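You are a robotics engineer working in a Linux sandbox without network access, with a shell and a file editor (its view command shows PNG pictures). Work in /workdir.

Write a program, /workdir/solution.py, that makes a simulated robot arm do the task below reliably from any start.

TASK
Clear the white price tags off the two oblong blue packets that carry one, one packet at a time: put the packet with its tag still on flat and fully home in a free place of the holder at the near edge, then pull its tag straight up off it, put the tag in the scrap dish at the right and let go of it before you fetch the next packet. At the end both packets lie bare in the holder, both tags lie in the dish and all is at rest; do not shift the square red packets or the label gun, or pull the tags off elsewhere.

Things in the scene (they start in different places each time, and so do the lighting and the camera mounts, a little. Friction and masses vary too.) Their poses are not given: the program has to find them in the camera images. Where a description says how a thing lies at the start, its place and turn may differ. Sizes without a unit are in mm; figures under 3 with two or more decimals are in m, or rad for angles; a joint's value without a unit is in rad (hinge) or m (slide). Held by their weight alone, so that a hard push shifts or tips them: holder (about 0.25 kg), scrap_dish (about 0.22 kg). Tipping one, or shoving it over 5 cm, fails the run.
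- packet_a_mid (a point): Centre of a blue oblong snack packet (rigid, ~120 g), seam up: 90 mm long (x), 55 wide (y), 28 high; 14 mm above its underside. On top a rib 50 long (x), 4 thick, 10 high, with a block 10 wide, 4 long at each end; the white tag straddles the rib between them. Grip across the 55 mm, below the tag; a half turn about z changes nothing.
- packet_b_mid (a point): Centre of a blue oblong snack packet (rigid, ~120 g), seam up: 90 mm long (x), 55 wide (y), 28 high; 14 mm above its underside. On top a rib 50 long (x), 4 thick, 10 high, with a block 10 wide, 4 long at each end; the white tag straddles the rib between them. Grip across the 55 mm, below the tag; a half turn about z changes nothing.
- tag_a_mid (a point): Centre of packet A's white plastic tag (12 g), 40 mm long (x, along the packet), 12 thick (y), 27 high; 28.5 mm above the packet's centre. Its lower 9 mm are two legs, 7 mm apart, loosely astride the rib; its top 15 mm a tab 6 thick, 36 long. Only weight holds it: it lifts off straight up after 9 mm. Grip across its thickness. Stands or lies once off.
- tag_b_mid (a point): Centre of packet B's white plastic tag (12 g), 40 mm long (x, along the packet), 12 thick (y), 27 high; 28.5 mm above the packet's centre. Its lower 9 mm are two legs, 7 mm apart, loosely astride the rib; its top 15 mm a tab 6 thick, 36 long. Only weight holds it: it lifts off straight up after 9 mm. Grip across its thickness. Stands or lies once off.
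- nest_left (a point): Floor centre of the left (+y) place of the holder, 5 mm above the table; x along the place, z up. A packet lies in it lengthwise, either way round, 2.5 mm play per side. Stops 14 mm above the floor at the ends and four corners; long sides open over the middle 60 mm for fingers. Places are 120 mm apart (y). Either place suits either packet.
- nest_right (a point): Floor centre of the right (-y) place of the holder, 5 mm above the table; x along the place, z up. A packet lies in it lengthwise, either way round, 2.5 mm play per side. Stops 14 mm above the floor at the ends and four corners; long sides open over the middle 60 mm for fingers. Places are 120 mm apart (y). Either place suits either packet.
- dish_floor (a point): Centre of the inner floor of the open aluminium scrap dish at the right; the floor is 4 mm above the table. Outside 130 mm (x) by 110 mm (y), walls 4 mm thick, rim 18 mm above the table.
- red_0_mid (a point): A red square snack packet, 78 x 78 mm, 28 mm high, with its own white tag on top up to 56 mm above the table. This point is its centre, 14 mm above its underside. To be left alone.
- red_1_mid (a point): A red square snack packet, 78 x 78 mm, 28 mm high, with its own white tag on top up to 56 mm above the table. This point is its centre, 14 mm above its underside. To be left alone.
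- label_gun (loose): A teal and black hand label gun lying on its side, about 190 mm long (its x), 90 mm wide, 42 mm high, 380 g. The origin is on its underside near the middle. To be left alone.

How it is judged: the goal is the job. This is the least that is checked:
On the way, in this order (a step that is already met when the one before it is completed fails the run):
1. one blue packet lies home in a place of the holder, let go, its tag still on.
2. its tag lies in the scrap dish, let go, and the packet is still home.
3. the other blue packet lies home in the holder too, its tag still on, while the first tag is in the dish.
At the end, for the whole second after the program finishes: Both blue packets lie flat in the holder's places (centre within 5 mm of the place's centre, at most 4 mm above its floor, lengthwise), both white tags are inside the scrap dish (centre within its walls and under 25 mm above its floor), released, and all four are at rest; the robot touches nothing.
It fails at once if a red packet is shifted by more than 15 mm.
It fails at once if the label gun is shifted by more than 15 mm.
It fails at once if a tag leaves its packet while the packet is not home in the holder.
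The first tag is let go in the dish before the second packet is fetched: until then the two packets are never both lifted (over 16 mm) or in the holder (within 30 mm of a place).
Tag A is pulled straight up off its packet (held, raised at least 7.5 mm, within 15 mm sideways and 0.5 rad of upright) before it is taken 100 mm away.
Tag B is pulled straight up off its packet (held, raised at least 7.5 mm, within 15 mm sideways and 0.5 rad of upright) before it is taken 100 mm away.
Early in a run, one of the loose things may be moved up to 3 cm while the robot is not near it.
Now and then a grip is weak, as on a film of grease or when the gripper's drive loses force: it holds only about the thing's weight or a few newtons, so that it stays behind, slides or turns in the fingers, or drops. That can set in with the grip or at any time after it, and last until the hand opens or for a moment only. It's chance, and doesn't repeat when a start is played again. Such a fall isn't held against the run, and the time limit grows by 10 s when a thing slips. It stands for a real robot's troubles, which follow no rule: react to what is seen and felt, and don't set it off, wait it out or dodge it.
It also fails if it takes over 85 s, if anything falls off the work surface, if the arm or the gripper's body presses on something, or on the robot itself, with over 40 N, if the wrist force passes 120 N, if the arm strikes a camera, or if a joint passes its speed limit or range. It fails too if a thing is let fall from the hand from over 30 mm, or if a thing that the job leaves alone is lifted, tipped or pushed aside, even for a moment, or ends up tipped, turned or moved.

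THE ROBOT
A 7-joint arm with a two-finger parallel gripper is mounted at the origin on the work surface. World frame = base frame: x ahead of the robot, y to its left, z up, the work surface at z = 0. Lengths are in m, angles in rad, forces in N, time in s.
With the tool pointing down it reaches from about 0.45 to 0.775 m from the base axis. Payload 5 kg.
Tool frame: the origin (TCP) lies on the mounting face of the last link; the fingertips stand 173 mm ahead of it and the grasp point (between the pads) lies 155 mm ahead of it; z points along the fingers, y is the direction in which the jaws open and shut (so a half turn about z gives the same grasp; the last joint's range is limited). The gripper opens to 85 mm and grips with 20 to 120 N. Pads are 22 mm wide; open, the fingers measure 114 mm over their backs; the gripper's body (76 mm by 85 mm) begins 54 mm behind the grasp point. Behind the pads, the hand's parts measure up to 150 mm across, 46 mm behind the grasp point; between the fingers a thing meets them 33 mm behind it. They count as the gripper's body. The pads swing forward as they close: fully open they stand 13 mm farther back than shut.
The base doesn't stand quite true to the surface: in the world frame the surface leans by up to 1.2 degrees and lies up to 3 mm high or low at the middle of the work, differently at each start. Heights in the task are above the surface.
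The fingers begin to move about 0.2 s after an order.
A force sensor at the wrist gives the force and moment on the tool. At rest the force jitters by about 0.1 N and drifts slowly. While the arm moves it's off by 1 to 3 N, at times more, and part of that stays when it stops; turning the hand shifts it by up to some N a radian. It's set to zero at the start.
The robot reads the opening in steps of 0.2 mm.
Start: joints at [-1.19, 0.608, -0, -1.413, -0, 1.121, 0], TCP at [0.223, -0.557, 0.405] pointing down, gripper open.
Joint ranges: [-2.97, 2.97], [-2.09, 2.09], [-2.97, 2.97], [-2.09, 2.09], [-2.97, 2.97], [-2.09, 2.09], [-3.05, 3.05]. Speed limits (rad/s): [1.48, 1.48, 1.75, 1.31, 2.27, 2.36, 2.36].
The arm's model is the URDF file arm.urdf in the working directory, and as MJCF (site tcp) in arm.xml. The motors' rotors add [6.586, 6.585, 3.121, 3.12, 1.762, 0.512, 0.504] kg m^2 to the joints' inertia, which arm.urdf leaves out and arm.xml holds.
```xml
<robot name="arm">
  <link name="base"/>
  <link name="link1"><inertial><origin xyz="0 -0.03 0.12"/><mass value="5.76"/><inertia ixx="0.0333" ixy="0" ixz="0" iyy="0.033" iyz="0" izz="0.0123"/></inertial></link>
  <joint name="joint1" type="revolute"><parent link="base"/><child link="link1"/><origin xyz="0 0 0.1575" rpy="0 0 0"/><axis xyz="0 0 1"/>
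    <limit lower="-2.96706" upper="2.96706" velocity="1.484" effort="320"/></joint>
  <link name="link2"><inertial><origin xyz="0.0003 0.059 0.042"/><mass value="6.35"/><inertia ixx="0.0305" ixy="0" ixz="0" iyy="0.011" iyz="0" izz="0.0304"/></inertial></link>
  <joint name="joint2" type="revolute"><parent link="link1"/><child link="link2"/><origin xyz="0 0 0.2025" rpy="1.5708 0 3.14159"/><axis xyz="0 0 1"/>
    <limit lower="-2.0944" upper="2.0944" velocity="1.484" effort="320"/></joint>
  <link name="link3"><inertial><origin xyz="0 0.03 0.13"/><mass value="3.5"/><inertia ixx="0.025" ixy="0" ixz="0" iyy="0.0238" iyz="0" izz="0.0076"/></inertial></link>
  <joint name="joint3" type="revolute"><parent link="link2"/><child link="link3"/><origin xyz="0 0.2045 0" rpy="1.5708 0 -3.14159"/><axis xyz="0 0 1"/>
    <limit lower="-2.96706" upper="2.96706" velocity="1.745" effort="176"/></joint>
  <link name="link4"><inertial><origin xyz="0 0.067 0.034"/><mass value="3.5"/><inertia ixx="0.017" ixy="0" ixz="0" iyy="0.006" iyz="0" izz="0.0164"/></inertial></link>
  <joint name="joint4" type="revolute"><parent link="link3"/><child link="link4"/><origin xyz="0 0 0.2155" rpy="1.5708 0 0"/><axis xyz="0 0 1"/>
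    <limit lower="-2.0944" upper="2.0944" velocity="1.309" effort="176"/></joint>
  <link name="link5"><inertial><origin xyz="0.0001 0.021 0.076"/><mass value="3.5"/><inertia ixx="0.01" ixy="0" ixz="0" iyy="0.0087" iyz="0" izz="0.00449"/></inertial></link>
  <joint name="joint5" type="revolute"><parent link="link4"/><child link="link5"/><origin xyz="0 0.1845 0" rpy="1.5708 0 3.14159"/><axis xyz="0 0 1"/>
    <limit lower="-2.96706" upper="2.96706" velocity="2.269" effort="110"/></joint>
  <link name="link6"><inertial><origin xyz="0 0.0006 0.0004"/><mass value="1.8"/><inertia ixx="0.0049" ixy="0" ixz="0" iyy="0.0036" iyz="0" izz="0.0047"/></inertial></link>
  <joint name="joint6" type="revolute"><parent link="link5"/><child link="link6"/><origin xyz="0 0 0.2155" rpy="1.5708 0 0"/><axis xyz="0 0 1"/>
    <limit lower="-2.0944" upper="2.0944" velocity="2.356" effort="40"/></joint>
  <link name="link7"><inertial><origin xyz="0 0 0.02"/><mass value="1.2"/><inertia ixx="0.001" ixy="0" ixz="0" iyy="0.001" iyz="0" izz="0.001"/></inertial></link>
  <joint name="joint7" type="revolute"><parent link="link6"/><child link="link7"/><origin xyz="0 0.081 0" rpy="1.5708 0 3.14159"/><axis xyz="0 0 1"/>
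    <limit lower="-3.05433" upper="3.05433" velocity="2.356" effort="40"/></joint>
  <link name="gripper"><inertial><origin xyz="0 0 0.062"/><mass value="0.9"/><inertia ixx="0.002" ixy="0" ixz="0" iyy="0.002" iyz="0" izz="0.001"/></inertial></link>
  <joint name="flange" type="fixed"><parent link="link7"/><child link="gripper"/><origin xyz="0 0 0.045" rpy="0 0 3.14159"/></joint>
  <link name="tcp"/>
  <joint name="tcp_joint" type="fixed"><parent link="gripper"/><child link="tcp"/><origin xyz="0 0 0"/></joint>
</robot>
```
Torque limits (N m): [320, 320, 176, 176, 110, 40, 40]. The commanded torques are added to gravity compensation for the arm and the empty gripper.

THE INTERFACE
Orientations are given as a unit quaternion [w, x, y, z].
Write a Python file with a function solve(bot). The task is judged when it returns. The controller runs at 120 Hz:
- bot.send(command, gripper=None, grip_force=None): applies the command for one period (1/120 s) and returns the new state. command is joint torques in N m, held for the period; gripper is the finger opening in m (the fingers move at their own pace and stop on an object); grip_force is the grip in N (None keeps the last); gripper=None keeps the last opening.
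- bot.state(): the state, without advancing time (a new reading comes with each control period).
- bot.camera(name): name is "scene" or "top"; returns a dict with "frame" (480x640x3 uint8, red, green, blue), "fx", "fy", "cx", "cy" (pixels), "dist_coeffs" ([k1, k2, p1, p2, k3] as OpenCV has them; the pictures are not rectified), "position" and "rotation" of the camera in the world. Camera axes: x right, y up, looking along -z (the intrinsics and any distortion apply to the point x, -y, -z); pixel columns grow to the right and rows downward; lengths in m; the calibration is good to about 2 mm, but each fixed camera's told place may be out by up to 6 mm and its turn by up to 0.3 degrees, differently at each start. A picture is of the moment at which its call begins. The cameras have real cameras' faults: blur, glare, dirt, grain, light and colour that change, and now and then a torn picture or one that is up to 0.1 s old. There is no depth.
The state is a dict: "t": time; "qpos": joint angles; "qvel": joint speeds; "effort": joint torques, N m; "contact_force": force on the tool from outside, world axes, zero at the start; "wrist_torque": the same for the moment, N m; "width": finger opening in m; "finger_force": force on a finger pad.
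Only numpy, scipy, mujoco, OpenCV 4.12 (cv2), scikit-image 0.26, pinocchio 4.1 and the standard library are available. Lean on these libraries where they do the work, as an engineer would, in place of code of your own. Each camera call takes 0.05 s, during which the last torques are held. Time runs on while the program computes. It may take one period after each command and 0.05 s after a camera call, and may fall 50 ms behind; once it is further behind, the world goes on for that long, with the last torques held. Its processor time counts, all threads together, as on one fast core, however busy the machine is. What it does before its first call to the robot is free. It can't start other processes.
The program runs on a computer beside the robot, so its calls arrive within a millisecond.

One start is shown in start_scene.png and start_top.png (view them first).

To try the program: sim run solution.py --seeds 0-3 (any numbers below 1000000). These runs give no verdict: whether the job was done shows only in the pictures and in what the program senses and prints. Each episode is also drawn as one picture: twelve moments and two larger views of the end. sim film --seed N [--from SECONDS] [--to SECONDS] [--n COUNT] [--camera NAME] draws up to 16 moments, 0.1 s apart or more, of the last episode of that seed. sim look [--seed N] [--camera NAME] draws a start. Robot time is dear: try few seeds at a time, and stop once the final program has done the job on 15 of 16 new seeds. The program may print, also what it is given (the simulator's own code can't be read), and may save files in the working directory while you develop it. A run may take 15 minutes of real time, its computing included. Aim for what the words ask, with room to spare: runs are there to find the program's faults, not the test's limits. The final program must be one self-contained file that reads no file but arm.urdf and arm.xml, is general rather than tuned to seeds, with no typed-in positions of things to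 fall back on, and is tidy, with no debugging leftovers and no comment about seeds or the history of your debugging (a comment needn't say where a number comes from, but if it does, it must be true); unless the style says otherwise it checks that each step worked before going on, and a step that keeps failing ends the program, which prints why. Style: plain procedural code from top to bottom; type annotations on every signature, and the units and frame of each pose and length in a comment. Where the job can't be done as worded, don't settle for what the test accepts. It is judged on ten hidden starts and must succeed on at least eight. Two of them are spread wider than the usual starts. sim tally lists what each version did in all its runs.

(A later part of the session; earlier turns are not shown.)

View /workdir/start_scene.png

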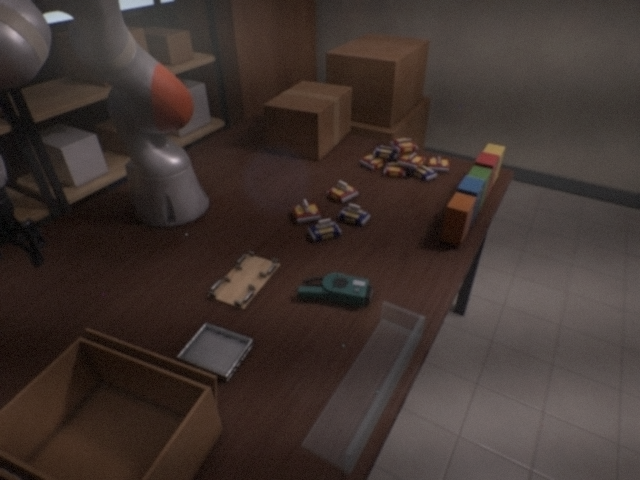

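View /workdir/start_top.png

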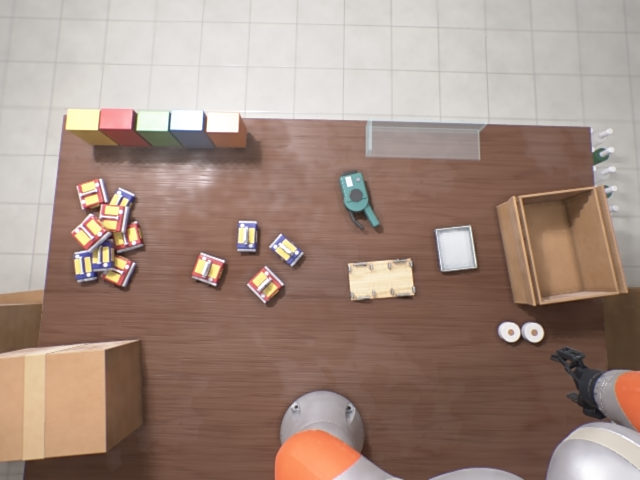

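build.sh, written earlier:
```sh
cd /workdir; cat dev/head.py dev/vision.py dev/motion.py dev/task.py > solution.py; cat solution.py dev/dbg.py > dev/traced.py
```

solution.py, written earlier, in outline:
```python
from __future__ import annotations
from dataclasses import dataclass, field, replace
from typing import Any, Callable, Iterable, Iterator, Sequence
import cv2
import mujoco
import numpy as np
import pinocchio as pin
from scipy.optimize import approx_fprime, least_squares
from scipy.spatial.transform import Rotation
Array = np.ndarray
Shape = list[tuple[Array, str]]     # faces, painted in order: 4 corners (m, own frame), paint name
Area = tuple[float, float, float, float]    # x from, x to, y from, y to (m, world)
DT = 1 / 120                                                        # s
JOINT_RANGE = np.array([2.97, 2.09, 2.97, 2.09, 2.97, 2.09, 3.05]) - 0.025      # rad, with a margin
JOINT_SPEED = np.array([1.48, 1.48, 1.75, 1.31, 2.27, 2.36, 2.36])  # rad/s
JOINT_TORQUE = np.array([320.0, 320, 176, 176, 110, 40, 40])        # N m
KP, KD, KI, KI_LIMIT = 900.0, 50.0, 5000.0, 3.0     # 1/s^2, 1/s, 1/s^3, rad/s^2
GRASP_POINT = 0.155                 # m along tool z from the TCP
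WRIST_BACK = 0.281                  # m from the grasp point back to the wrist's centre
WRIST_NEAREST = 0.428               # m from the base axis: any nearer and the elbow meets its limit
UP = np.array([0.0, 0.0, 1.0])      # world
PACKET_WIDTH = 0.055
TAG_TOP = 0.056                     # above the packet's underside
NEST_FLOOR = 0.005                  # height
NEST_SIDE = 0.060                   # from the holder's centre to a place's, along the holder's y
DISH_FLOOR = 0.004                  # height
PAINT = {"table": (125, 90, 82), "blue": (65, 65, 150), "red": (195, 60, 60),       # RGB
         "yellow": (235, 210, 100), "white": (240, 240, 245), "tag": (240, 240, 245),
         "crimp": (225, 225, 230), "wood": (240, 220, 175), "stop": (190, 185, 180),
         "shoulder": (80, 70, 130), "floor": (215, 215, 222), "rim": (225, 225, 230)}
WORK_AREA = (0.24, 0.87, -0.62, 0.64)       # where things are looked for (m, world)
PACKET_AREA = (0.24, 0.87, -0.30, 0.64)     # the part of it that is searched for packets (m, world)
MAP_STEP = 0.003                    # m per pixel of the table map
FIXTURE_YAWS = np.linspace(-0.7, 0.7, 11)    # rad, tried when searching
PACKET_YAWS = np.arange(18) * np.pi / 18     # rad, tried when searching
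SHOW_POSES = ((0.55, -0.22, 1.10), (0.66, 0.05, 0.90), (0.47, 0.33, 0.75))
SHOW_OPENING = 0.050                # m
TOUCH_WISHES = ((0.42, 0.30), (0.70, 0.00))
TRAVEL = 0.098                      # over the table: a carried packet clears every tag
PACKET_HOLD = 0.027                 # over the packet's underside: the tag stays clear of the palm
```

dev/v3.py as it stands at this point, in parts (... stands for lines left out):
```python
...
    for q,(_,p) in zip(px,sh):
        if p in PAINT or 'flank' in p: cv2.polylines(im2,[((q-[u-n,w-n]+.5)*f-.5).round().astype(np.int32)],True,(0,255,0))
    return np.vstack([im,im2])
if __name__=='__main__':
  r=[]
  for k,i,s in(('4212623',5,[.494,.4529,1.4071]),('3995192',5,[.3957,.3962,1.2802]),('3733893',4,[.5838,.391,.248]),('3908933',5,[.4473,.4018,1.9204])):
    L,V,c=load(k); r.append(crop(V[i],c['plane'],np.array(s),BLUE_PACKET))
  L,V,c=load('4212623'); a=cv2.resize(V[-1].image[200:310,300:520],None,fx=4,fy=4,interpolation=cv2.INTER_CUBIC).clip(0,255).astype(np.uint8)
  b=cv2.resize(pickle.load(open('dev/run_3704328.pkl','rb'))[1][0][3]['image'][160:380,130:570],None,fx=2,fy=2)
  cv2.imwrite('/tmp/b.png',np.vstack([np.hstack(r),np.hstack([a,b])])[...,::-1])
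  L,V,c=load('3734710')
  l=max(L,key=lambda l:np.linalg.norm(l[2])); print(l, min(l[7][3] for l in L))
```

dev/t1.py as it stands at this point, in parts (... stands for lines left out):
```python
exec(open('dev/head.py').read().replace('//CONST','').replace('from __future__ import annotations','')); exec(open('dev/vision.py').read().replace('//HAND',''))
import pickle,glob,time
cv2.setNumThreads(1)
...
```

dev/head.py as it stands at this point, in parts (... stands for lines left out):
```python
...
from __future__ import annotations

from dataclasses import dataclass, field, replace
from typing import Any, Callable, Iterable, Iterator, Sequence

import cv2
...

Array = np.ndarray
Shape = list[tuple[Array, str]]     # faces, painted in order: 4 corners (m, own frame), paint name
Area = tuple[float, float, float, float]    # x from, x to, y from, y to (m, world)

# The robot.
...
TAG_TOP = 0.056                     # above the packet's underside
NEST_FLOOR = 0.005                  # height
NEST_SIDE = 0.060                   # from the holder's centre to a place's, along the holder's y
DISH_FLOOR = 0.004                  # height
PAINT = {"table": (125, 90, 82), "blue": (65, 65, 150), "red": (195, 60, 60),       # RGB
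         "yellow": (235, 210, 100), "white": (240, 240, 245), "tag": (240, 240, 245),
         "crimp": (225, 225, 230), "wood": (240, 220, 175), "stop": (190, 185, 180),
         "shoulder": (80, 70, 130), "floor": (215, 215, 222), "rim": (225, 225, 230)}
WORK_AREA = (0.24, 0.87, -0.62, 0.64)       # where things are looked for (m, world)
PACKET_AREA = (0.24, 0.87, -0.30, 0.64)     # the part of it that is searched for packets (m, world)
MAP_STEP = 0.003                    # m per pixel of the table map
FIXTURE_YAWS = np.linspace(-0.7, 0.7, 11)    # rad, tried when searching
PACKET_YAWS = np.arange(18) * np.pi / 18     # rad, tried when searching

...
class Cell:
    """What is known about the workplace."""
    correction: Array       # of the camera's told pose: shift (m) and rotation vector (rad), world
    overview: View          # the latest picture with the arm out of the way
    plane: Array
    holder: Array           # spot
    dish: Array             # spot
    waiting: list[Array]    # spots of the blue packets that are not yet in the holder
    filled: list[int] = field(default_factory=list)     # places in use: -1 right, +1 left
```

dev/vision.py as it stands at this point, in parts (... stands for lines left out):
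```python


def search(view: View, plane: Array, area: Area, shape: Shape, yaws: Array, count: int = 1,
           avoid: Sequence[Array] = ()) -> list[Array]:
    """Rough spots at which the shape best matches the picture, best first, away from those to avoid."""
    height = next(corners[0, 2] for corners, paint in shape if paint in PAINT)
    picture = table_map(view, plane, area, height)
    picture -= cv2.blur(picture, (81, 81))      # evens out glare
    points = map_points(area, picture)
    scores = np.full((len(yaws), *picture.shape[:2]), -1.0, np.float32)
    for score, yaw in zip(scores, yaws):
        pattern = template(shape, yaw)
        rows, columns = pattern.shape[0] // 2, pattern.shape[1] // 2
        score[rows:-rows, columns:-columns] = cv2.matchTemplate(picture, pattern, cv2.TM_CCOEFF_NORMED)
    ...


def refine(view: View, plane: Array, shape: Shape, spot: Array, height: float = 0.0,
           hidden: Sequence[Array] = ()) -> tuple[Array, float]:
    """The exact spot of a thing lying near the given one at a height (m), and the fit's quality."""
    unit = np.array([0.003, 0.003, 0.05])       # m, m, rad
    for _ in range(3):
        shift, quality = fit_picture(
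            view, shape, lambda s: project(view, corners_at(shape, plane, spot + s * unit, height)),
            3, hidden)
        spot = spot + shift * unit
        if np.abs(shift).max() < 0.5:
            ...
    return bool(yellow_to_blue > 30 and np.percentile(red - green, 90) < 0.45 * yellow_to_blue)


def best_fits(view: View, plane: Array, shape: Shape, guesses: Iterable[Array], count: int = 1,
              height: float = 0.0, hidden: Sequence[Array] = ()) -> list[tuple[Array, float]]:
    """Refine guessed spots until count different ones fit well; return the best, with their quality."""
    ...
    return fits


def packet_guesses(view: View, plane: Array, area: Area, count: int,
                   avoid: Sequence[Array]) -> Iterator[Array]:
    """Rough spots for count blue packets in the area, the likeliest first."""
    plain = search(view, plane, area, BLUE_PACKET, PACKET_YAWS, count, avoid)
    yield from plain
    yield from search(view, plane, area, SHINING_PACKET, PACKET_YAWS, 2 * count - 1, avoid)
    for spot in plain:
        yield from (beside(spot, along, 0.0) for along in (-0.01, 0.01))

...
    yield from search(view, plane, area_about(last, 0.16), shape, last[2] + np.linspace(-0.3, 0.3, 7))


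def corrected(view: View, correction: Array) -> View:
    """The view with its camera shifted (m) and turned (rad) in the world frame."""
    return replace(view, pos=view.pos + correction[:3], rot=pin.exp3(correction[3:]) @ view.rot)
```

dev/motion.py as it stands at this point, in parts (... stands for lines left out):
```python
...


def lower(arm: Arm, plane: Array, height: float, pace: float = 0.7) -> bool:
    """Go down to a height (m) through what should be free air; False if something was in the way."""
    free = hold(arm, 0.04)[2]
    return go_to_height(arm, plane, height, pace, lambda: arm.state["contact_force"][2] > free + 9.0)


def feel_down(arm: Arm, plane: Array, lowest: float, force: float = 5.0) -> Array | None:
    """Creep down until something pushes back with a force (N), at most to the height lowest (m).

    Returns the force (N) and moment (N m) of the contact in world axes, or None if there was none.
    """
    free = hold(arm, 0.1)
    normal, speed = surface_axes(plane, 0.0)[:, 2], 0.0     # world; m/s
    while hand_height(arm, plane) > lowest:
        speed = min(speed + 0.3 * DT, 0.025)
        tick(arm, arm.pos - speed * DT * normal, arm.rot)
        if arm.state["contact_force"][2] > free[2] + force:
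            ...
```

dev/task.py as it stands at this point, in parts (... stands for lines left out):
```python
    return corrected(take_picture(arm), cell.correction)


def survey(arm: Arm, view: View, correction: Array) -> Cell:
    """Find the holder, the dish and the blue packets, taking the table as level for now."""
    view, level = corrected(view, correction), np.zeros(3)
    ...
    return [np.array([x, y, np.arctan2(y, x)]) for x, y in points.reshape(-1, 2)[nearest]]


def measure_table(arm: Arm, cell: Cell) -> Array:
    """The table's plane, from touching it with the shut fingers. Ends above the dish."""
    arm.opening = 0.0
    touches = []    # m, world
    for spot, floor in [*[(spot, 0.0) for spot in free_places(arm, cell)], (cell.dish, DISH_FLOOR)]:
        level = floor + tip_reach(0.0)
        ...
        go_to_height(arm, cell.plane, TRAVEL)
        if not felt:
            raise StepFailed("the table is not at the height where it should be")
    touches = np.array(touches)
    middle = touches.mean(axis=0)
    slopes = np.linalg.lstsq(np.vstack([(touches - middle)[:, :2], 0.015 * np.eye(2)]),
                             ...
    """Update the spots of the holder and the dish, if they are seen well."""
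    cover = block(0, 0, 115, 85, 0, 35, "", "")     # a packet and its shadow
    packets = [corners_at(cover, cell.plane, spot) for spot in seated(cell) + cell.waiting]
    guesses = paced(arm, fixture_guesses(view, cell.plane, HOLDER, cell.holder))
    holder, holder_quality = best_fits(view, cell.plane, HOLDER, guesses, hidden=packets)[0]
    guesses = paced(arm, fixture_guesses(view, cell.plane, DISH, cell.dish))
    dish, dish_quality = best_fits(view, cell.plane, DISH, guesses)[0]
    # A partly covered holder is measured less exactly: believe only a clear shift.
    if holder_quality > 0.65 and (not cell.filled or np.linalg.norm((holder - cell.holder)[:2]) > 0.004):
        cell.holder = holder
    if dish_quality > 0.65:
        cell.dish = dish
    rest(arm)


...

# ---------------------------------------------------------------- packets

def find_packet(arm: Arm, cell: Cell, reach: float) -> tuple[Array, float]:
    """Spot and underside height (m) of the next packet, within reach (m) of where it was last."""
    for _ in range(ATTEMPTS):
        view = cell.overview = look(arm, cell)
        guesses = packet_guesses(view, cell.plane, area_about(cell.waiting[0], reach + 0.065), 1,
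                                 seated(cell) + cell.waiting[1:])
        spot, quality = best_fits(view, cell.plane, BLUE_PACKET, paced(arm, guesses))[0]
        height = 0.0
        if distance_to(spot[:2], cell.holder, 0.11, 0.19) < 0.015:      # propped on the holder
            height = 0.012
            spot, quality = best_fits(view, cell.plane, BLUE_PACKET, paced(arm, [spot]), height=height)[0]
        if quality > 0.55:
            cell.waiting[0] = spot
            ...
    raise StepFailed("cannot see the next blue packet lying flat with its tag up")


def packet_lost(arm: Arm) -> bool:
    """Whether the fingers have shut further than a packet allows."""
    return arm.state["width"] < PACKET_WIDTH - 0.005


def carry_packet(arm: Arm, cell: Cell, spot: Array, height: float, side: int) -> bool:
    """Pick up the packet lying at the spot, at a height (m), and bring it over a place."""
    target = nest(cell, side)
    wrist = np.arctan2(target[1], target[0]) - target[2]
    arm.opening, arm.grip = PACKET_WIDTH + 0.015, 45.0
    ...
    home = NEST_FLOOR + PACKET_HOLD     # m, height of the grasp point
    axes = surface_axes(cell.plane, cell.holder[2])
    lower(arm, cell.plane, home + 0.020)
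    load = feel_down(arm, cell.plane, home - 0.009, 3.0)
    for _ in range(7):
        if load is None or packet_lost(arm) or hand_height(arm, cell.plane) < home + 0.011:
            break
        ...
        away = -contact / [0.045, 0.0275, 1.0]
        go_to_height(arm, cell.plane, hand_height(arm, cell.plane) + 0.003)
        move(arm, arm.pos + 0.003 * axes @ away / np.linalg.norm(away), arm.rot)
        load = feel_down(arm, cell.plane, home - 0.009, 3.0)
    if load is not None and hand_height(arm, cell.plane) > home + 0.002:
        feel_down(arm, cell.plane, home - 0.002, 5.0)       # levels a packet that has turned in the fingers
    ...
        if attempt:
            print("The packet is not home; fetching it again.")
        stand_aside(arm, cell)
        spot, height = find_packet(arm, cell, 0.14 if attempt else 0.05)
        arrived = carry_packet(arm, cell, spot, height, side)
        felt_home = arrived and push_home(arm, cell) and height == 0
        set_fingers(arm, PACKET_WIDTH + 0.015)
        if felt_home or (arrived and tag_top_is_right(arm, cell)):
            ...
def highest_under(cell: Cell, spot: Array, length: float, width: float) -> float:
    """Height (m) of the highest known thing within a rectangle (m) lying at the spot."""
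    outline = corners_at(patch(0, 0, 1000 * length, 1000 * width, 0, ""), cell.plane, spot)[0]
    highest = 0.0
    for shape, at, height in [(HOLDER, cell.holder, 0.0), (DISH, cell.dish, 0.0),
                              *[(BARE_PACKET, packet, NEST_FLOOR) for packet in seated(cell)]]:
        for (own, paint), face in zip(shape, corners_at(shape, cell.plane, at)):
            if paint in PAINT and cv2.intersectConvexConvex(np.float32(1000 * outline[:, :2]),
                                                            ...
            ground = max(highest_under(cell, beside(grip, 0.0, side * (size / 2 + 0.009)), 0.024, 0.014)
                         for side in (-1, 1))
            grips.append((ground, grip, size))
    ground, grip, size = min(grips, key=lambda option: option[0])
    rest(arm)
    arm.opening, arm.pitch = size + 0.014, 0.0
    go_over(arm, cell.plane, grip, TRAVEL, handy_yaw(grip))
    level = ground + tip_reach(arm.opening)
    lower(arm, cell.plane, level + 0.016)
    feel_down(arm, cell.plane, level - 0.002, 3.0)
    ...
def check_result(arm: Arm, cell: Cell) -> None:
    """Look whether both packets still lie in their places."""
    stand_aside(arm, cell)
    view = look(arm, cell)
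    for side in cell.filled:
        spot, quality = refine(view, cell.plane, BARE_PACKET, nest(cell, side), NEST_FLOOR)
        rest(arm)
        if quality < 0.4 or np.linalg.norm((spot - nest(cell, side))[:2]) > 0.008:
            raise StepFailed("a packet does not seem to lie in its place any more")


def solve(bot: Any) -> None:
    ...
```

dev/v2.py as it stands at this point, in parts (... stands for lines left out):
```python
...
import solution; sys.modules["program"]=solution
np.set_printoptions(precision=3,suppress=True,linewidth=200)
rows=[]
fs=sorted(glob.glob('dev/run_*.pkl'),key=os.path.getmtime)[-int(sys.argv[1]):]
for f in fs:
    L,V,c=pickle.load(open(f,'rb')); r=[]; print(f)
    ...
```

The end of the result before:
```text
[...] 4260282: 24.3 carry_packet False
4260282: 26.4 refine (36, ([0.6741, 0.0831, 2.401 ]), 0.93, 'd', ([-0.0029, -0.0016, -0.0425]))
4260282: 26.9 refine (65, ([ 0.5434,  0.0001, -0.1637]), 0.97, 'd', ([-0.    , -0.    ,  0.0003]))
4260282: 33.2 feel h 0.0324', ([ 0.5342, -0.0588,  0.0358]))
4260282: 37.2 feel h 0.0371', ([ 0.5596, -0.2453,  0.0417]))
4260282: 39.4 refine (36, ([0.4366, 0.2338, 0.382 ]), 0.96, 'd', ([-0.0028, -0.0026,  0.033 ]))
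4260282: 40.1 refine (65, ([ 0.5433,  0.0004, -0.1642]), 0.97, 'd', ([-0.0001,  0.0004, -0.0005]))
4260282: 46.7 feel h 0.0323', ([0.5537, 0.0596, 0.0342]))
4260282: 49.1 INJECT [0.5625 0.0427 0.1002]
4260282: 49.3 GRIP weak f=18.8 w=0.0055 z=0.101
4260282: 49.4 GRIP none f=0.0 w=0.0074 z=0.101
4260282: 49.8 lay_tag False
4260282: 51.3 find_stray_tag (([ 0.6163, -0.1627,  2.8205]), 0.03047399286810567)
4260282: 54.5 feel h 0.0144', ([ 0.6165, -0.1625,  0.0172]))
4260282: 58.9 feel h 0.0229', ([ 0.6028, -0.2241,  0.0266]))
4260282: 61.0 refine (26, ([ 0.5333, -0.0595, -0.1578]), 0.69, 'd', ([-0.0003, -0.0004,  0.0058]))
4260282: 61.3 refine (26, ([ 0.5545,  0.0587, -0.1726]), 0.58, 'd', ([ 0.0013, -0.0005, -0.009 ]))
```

```bash
cd /workdir; python3 - <<'E'
exec(open('dev/v3.py').read().split("if __name__")[0])
L,V,c=load('3869659'); print(len(V))
a=[cv2.resize(v.image[170:310,220:420],None,fx=4.5,fy=4.5,interpolation=cv2.INTER_CUBIC).clip(0,255).astype(np.uint8) for v in (V[5],V[8],V[9],V[10])]
cv2.imwrite('/tmp/b.png',np.vstack([np.hstack(a[:2]),np.hstack(a[2:])])[...,::-1])
for l in L[::4]:
    if 57.9<l[0]<59.4: print('%.2f'%l[0],l[1]*1e3,l[2].round(1),'%.1f %.1f'%(l[4]*1e3,l[5]))
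E
sim film --seed 22 --from 57.9 --to 59.4 --n 12
```

View /tmp/b.png

```text
15
57.92 [573.816  132.7258  96.3706] [ 0.5 -2.8 -0.8] 53.8 47.6
57.96 [571.056  116.1247  96.4761] [ 0.1 -4.5 -0.5] 53.8 47.6
57.99 [568.2024 101.5584  96.57  ] [ 0.4 -3.8 -0.3] 53.8 47.6
58.02 [565.4612  89.2196  96.6505] [-0.9 -4.8 -2.2] 53.8 47.6
58.06 [563.0074  79.1849  96.7168] [-0.8 -4.1 -1.8] 53.8 47.6
58.09 [560.9671  71.4183  96.7686] [-0.5 -4.3  0.3] 55.4 0.1
58.12 [559.407   65.7789  96.8065] [-0.9 -4.1  0.3] 59.8 0.0
58.16 [558.333   62.0305  96.8318] [-0.8 -2.9 -0.5] 61.7 0.0
58.19 [557.6951  59.8524  96.8466] [-0.5 -1.7  0.1] 61.9 0.0
58.23 [557.399   58.8527  96.8534] [ 0.4 -1.   0.2] 61.9 0.0
58.26 [557.319   58.584   96.8552] [ 0.8 -0.2  0.2] 61.2 0.0
58.29 [557.3159  58.5736  96.8553] [0.6 0.1 0.1] 57.1 0.0
58.33 [557.3159  58.5736  96.854 ] [ 0.6 -0.2 -0.1] 52.4 0.0
58.36 [557.3147  58.5728  96.7058] [0.2 0.  1.4] 47.4 0.0
58.39 [557.3088  58.5687  96.0077] [ 0.3 -0.3  1.8] 42.5 0.0
58.42 [557.2953  58.5595  94.4105] [ 0.2 -0.2  2.1] 37.9 0.0
58.46 [557.2726  58.5439  91.7066] [-0.1 -0.   2.7] 37.2 0.0
58.49 [557.2402  58.5218  87.8617] [0.5 0.7 2.6] 37.0 0.0
58.52 [557.1995  58.4939  83.021 ] [-0.   0.5  1.7] 37.0 0.0
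58.56 [557.1529  58.462   77.4861] [ 0.2 -0.6  0.8] 37.0 0.0
58.59 [557.1039  58.4284  71.6674] [ 0.1 -0.9 -0.4] 37.0 0.0
58.62 [557.0563  58.3959  66.0201] [ 0.3 -1.2 -0.9] 37.0 0.0
58.66 [557.0138  58.3668  60.9723] [-5.7  1.1 54.1] 37.0 31.3
58.69 [557.0138  58.3668  60.9723] [-0.3  8.6 24.5] 37.0 12.9
58.73 [557.0138  58.3668  60.9723] [ 1.8  4.4 10.8] 37.0 5.1
58.76 [557.0138  58.3668  60.9723] [1.9 3.3 9.5] 37.0 4.8
58.79 [557.0121  58.3656  60.764 ] [ 1.8  4.3 14.9] 37.0 7.4
58.83 [557.0075  58.3625  60.2224] [ 0.4  7.5 26.3] 37.0 13.5
58.86 [557.006   58.3614  60.0349] [ 0.1  7.2 23.7] 37.0 10.4
58.89 [557.006   58.3614  60.0349] [ 1.8  7.7 24.5] 37.0 12.5
58.92 [557.006   58.3614  60.0349] [ 1.8  8.9 26.9] 37.0 14.0
58.96 [557.006   58.3614  60.0349] [ 1.7  9.3 28.6] 37.0 14.9
58.99 [557.0058  58.3613  60.014 ] [ 1.8  9.9 30.3] 37.0 15.7
59.02 [557.0058  58.3613  60.014 ] [ 2.4 10.2 31.7] 37.0 16.5
59.06 [557.0058  58.3613  60.014 ] [ 2.6 10.6 33.5] 37.0 17.4
59.09 [557.0058  58.3613  60.014 ] [ 2.8 11.1 34.4] 37.0 18.0
59.12 [557.0058  58.3613  60.014 ] [ 3.  11.6 35.6] 37.0 18.7
59.16 [557.0058  58.3613  60.014 ] [ 2.9 11.7 36.6] 37.0 19.0
59.19 [557.0058  58.3613  60.014 ] [ 3.5 12.4 37.9] 37.0 19.8
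59.23 [557.0047  58.3606  59.8891] [ 3.6 13.8 43.5] 37.0 23.5
59.26 [557.0047  58.3606  59.8891] [ 3.7 13.2 41.4] 37.0 21.7
59.29 [557.0047  58.3606  59.8891] [ 3.8 13.6 42.3] 37.0 22.0
59.33 [557.0047  58.3606  59.8891] [ 4.  13.9 43.5] 37.0 22.6
59.36 [557.0047  58.3606  59.8891] [ 4.3 14.5 44.5] 37.0 23.2
59.39 [557.0047  58.3606  59.8891] [ 4.8 14.7 45.3] 37.0 23.7
picture: /workdir/pics/part_0_22.png
```

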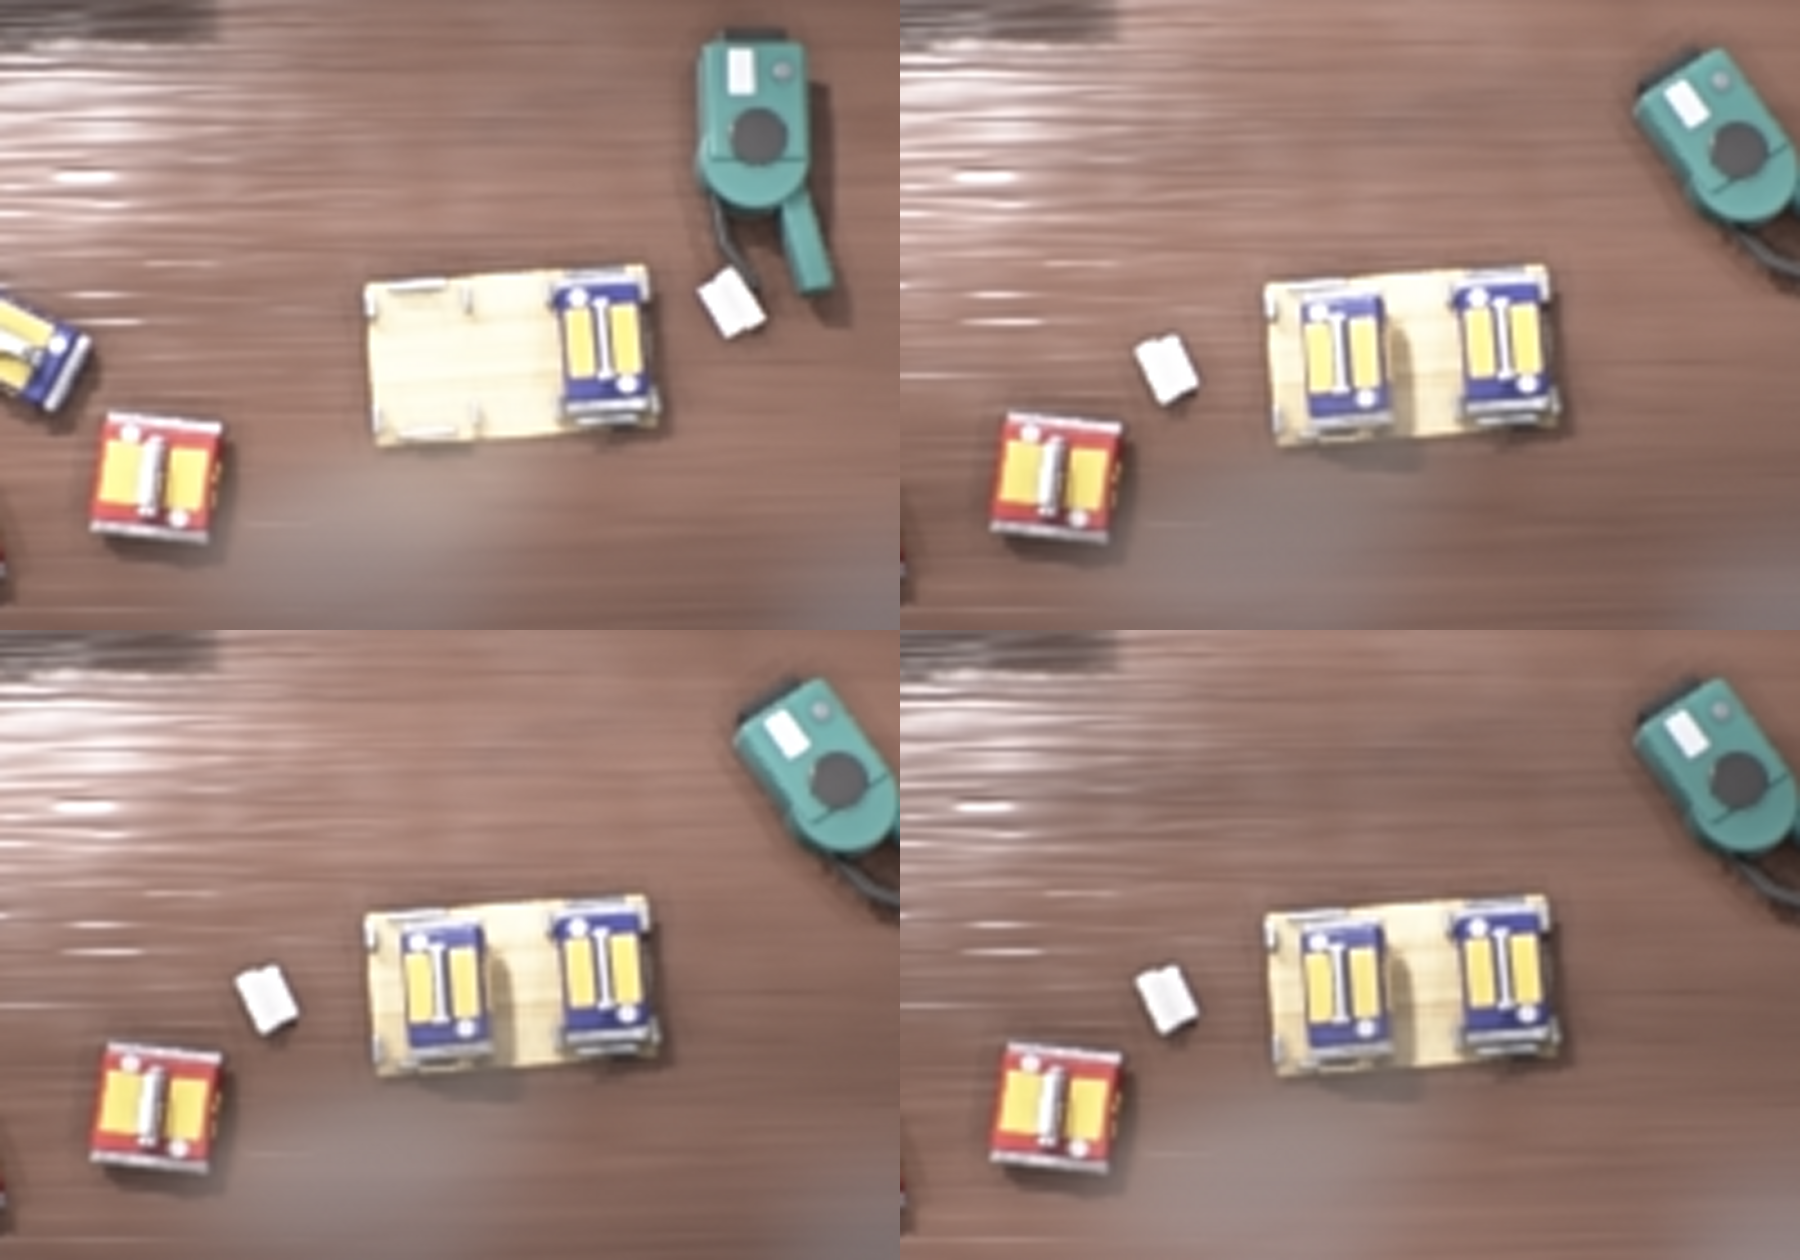

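```bash
cd /workdir; python3 - <<'E'
exec(open('dev/ed.py').read())
h='dev/head.py';v='dev/vision.py';t='dev/task.py';m='dev/motion.py'
sub(h,("    filled: list","    reds: list[Array]       # spots of the red packets\n    filled: list"),
("# the latest picture with the arm out of the way","# the whole table, before the packet now in work was fetched"))
sub(v,("           avoid: Sequence[Array] = ()) -> list[Array]:\n    \"\"\"Rough spots at which the shape best matches the picture, best first, away from those to avoid.\"\"\"",
"           avoid: Sequence[Array] = (), mix: Array = np.eye(3, dtype=np.float32)) -> list[Array]:\n    \"\"\"Rough spots at which the shape best matches the picture, best first, away from those to avoid.\n\n    The columns of mix are the blends of red, green and blue that are compared.\n    \"\"\""),
("    picture = table_map(view, plane, area, height)\n    picture -= cv2.blur(picture, (81, 81))      # evens out glare\n","    picture = table_map(view, plane, area, height)\n    picture = (picture - cv2.blur(picture, (81, 81))) @ mix     # evens out glare\n"),
("pattern = template(shape, yaw)","pattern = template(shape, yaw) @ mix"),
("           hidden: Sequence[Array] = ()) -> tuple[Array, float]:\n    \"\"\"The exact","           hidden: Sequence[Array] = (), backdrop: Array | None = None) -> Fit:\n    \"\"\"The exact"),
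("            3, hidden)","            3, hidden, backdrop)"))
sub(h,("Area = tuple","Fit = tuple[Array, float]           # a spot, and the share of the picture's contrast that it explains\nArea = tuple"))
between(v,'def best_fits','def packet_guesses','''def refine_packet(view: View, plane: Array, spot: Array, height: float = 0.0,
                  backdrop: Array | None = None) -> Fit:
    """Like refine, for a blue packet; the quality is 0 if the colours are those of something else."""
    spot, quality = refine(view, plane, BLUE_PACKET, spot, height, backdrop=backdrop)
    return spot, quality if shows_blue_print(view, plane, spot) else 0.0


''')
sub(v,("    yield from plain\n","    yield from plain\n    yield from search(view, plane, area, BLUE_PACKET, PACKET_YAWS, count, avoid, BLUENESS)\n"))
sub(h,("FIXTURE_YAWS =","BLUENESS = np.array([[-0.5], [-0.5], [1.0]], np.float32)    # in this blend holder and table look alike\nFIXTURE_YAWS ="))
sub(v,("def corrected(",'''def gun_pixels(picture: Array) -> Array:
    """Mask of the label gun in a table map: what is teal, and what is black close to that."""
    smooth = cv2.blur(picture, (3, 3))
    teal = smooth[..., 1] - smooth[..., 0] > 10
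    near = cv2.distanceTransform((~teal).astype(np.uint8), cv2.DIST_L2, 5) * MAP_STEP < 0.06
    return teal | (near & (picture[..., 0] < 0.65 * np.median(picture[..., 0])))


def corrected('''))
between(m,'def paced','def move(','')
between(m,'    free = hold(arm, 0.04)[2]','def feel_down','''    free = hold(arm, 0.04)[2]
    least = arm.state["width"] - 0.004 if arm.state["finger_force"] > 5.0 else 0.0      # m, opening

    def trouble() -> bool:
        return arm.state["contact_force"][2] > free + 9.0 or arm.state["width"] < least

    if go_to_height(arm, plane, height, pace, trouble):
        return True
    go_to_height(arm, plane, hand_height(arm, plane) + 0.003)
    return False


''')
sub(m,("through what should be free air; False if something was in the way.","through free air; back off and return False on a bump or a drop."))
between(t,'def survey','def measure_table','''def best_fits(arm: Arm, guesses: Iterable[Array], fit: Callable[[Array], Fit], count: int = 1) -> list[Fit]:
    """Fit guessed spots until count different ones fit well; return the best. Steadies the arm meanwhile."""
    fits: list[Fit] = []
    for guess in guesses:
        rest(arm)
        ranked = sorted([*fits, fit(guess)], key=lambda found: -found[1])
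        fits = [found for rank, found in enumerate(ranked)
                if all(np.linalg.norm((found[0] - better)[:2]) > 0.05 for better, _ in ranked[:rank])][:count]
        if len(fits) == count and fits[-1][1] > 0.86:
            break
    rest(arm)
    return fits


def sure_spots(fits: list[Fit], count: int, name: str) -> list[Array]:
    """The spots of the fits, provided that there are count good ones."""
    if len(fits) < count or fits[-1][1] < 0.6:
        raise StepFailed(f"cannot see {name}")
    return [spot for spot, _ in fits]


def survey(arm: Arm, view: View, correction: Array) -> Cell:
    """Find the holder, the dish and the packets, taking the table as level for now."""
    view, level = corrected(view, correction), np.zeros(3)
    guesses = search(view, level, WORK_AREA, HOLDER, FIXTURE_YAWS, 6)
    holder, = sure_spots(best_fits(arm, guesses, partial(refine, view, level, HOLDER)), 1, "the holder")
    taken = [beside(holder, 0.0, side * NEST_SIDE) for side in (-1, 0, 1)]
    guesses = search(view, level, WORK_AREA, DISH, FIXTURE_YAWS, 6, taken)
    dish, = sure_spots(best_fits(arm, guesses, partial(refine, view, level, DISH)), 1, "the dish")
    guesses = packet_guesses(view, level, PACKET_AREA, 2, [*taken, dish])
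    blues = sure_spots(best_fits(arm, guesses, partial(refine_packet, view, level), 2), 2, "two blue packets")
    blues.sort(key=lambda spot: np.linalg.norm((spot - holder)[:2]))
    reds = search(view, level, PACKET_AREA, RED_PACKET, PACKET_YAWS, 2, [*taken, dish, *blues])
    rest(arm)
    return Cell(correction, view, level, holder, dish, blues, reds)


def free_places(cell: Cell) -> list[Array]:
    """Spots of bare table, within easy reach and as near as may be to TOUCH_WISHES."""
    picture = table_map(cell.overview, cell.plane, WORK_AREA, 0.03)
    points = map_points(WORK_AREA, picture)
    room = cv2.distanceTransform((~gun_pixels(picture)).astype(np.uint8), cv2.DIST_L2, 5) * MAP_STEP - 0.01
    for spot, length, width in [(cell.holder, 0.11, 0.19), (cell.dish, 0.13, 0.11),
                                *[(spot, 0.09, 0.08) for spot in cell.reds + cell.waiting]]:
        room = np.minimum(room, distance_to(points, spot, length, width))
    radius = np.linalg.norm(points, axis=-1)
    cost = 10 * np.maximum(0.08 - room, 0)
    cost[(radius < 0.46) | (radius > 0.75) | (np.abs(points[..., 1]) > 0.42)] = np.inf
    nearest = [np.argmin(cost + np.linalg.norm(points - wish, axis=-1)) for wish in TOUCH_WISHES]
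    return [np.array([x, y, np.arctan2(y, x)]) for x, y in points.reshape(-1, 2)[nearest]]


''')
between(t,'    arm.opening = 0.0\n    touches','    touches = np.array(touches)','''    places = [(spot, 0.0) for spot in free_places(cell)] + [(cell.dish, DISH_FLOOR)]
    arm.opening = 0.0
    rest(arm)
    touches = []    # m, world
    for spot, floor in places:
        level = floor + tip_reach(0.0)      # m, height of the grasp point when the fingers touch
        go_over(arm, cell.plane, spot, TRAVEL, spot[2])
        lower(arm, cell.plane, level + 0.013, 0.9)
        felt = feel_down(arm, cell.plane, level - 0.015) is not None
        touches.append(measured_pose(arm)[0] - level * UP)
        go_to_height(arm, cell.plane, TRAVEL)
        if not felt or touches[-1][2] > 0.014:
            raise StepFailed("the table is not at the height where it should be")
''')
between(t,'    guesses = paced(arm, fixture_guesses(view, cell.plane, HOLDER','    # A partly','''    holder, holder_quality = best_fits(arm, fixture_guesses(view, cell.plane, HOLDER, cell.holder),
                                       partial(refine, view, cell.plane, HOLDER, hidden=packets))[0]
    dish, dish_quality = best_fits(arm, fixture_guesses(view, cell.plane, DISH, cell.dish),
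                                   partial(refine, view, cell.plane, DISH))[0]
''')
sub(t,("        cell.dish = dish\n    rest(arm)\n","        cell.dish = dish\n"))
between(t,'def find_packet','def packet_lost','''def lying_height(cell: Cell, spot: Array) -> float:
    """Likely height (m) of the underside of a loose packet at the spot: more than 0 if on the holder."""
    return 0.012 if distance_to(spot[:2], cell.holder, 0.11, 0.19) < 0.015 else 0.0


def find_packet(arm: Arm, cell: Cell, view: View, reach: float) -> Array:
    """The spot of the next packet, within reach (m) of where it was last."""
    def fit(guess: Array) -> Fit:
        height = lying_height(cell, guess)
        return refine_packet(view, cell.plane, guess, height, cell.overview.image if height else None)

    guesses = packet_guesses(view, cell.plane, area_about(cell.waiting[0], reach + 0.065), 1,
                             seated(cell) + cell.waiting[1:] + cell.reds)
    return sure_spots(best_fits(arm, guesses, fit), 1, "the next blue packet lying flat")[0]


''')
sub(t,('''        spot, height = find_packet(arm, cell, 0.14 if attempt else 0.05)
        arrived = carry_packet(arm, cell, spot, height, side)
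''','''        view = look(arm, cell)
        if attempt == 0:
            cell.overview = view
        cell.waiting[0] = find_packet(arm, cell, view, 0.14 if attempt else 0.05)
        follow_fixtures(arm, cell, view)
        height = lying_height(cell, cell.waiting[0])
        arrived = carry_packet(arm, cell, height, side)
'''),
("def carry_packet(arm: Arm, cell: Cell, spot: Array, height: float, side: int)","def carry_packet(arm: Arm, cell: Cell, height: float, side: int)"),
('"""Pick up the packet lying at the spot, at a height (m), and bring it over a place."""\n    target = nest(cell, side)','"""Pick up the next packet, whose underside is at a height (m), and bring it over a place."""\n    spot, target = cell.waiting[0], nest(cell, side)'),
("    load = feel_down(arm, cell.plane, home - 0.009, 3.0)\n    for _","    if packet_lost(arm):\n        return False\n    load = feel_down(arm, cell.plane, home - 0.009, 3.0)\n    for _"),
('''    highest = 0.0
    for shape''','''    area = area_about(spot, 0.12)
    picture = table_map(cell.overview, cell.plane, area, 0.02)
    inside = distance_to(map_points(area, picture), spot, length, width) < 0.002
    highest = GUN_HEIGHT if gun_pixels(picture)[inside].any() else 0.0
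    for shape'''),
("                              *[(BARE_PACKET, packet, NEST_FLOOR) for packet in seated(cell)]]:","                              *[(BARE_PACKET, packet, NEST_FLOOR) for packet in seated(cell)],\n                              *[(BLUE_PACKET, packet, 0.0) for packet in cell.waiting],\n                              *[(RED_PACKET, packet, 0.0) for packet in cell.reds]]:"),
('''key=lambda option: option[0])
    rest(arm)
''','''key=lambda option: option[0])
    rest(arm)
    if ground >= GUN_HEIGHT and distance_to(spot[:2], seated(cell)[-1], 0.09, 0.055) > 0:
        raise StepFailed("a dropped tag lies too close to other things to be picked up")
'''))
sub(h,("DISH_FLOOR = 0.004                  # height\n","DISH_FLOOR = 0.004                  # height\nGUN_HEIGHT = 0.042\n"),("from typing","from functools import partial\nfrom typing"))
E
sh dev/build.sh; python3 - <<'E'
exec(open('dev/v3.py').read().split("if __name__")[0])
import solution as S,time
S.rest=lambda arm:None
L,V,c=load('3869659'); c=dict(c,overview=V[6],reds=[],filled=[-1],waiting=[np.array([.557,.058,.06])],holder=np.array([0.5605,-0.0019,0.0635])); cell=Cell(**c)
cell.reds=search(V[4],c['plane'],PACKET_AREA,RED_PACKET,PACKET_YAWS,2); print(cell.reds)
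_r=S.refine_packet
def rp(*a): r=_r(*a); print('  ',a[2],r); return r
S.refine_packet=rp
print(find_packet(None,cell,V[8],.14))
cell.overview=V[4]; cell.waiting=[]
s=np.array([0.5922,-0.1488,-2.6009]); t=time.time()
for along in (0,.008,-.008):
  for turn,size in((0,.027),(np.pi/2,.04)):
    g=beside(s+[0,0,turn],along,0); print(along,turn,[highest_under(cell,beside(g,0,sd*(size/2+.009)),.024,.014) for sd in(-1,1)])
print(time.time()-t)
ims=[]
for f in sorted(glob.glob('dev/run_*.pkl'))[:18]:
    v=pickle.load(open(f,'rb'))[1][0][3]; v=View(**dict(v,image=v['image'].astype(np.float32))); p=table_map(v,np.zeros(3),WORK_AREA,.03); p[gun_pixels(p)]=(255,0,255); ims.append(p)
cv2.imwrite('/tmp/b.png',np.vstack([np.hstack(ims[:9]),np.hstack(ims[9:])])[...,::-1].astype(np.uint8))
E
```

View /tmp/b.png

```text
[array([0.48  , 0.24  , 2.9671]), array([0.438 , 0.39  , 0.3491])]
   [0.406  0.087  1.2217] (array([0.4058, 0.0868, 1.219 ]), 0.0)
   [0.559 0.045 0.   ] (array([ 0.558 ,  0.0447, -0.0168]), 0.7781720275966009)
   [0.409  0.099  1.3963] (array([0.418 , 0.1028, 1.4787]), 0.0)
   [0.4026 0.0776 1.2217] (array([0.4029, 0.0774, 1.1879]), 0.0)
   [0.4094 0.0964 1.2217] (array([0.4181, 0.0997, 1.4834]), 0.0)
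[ 0.558   0.0447 -0.0168]
0 0 [0.0, 0.042]
0 1.5707963267948966 [0.0, 0.0]
0.008 0 [0.0, 0.042]
0.008 1.5707963267948966 [0.0, 0.042]
-0.008 0 [0.0, 0.042]
-0.008 1.5707963267948966 [0.0, 0.0]
0.014622211456298828
```

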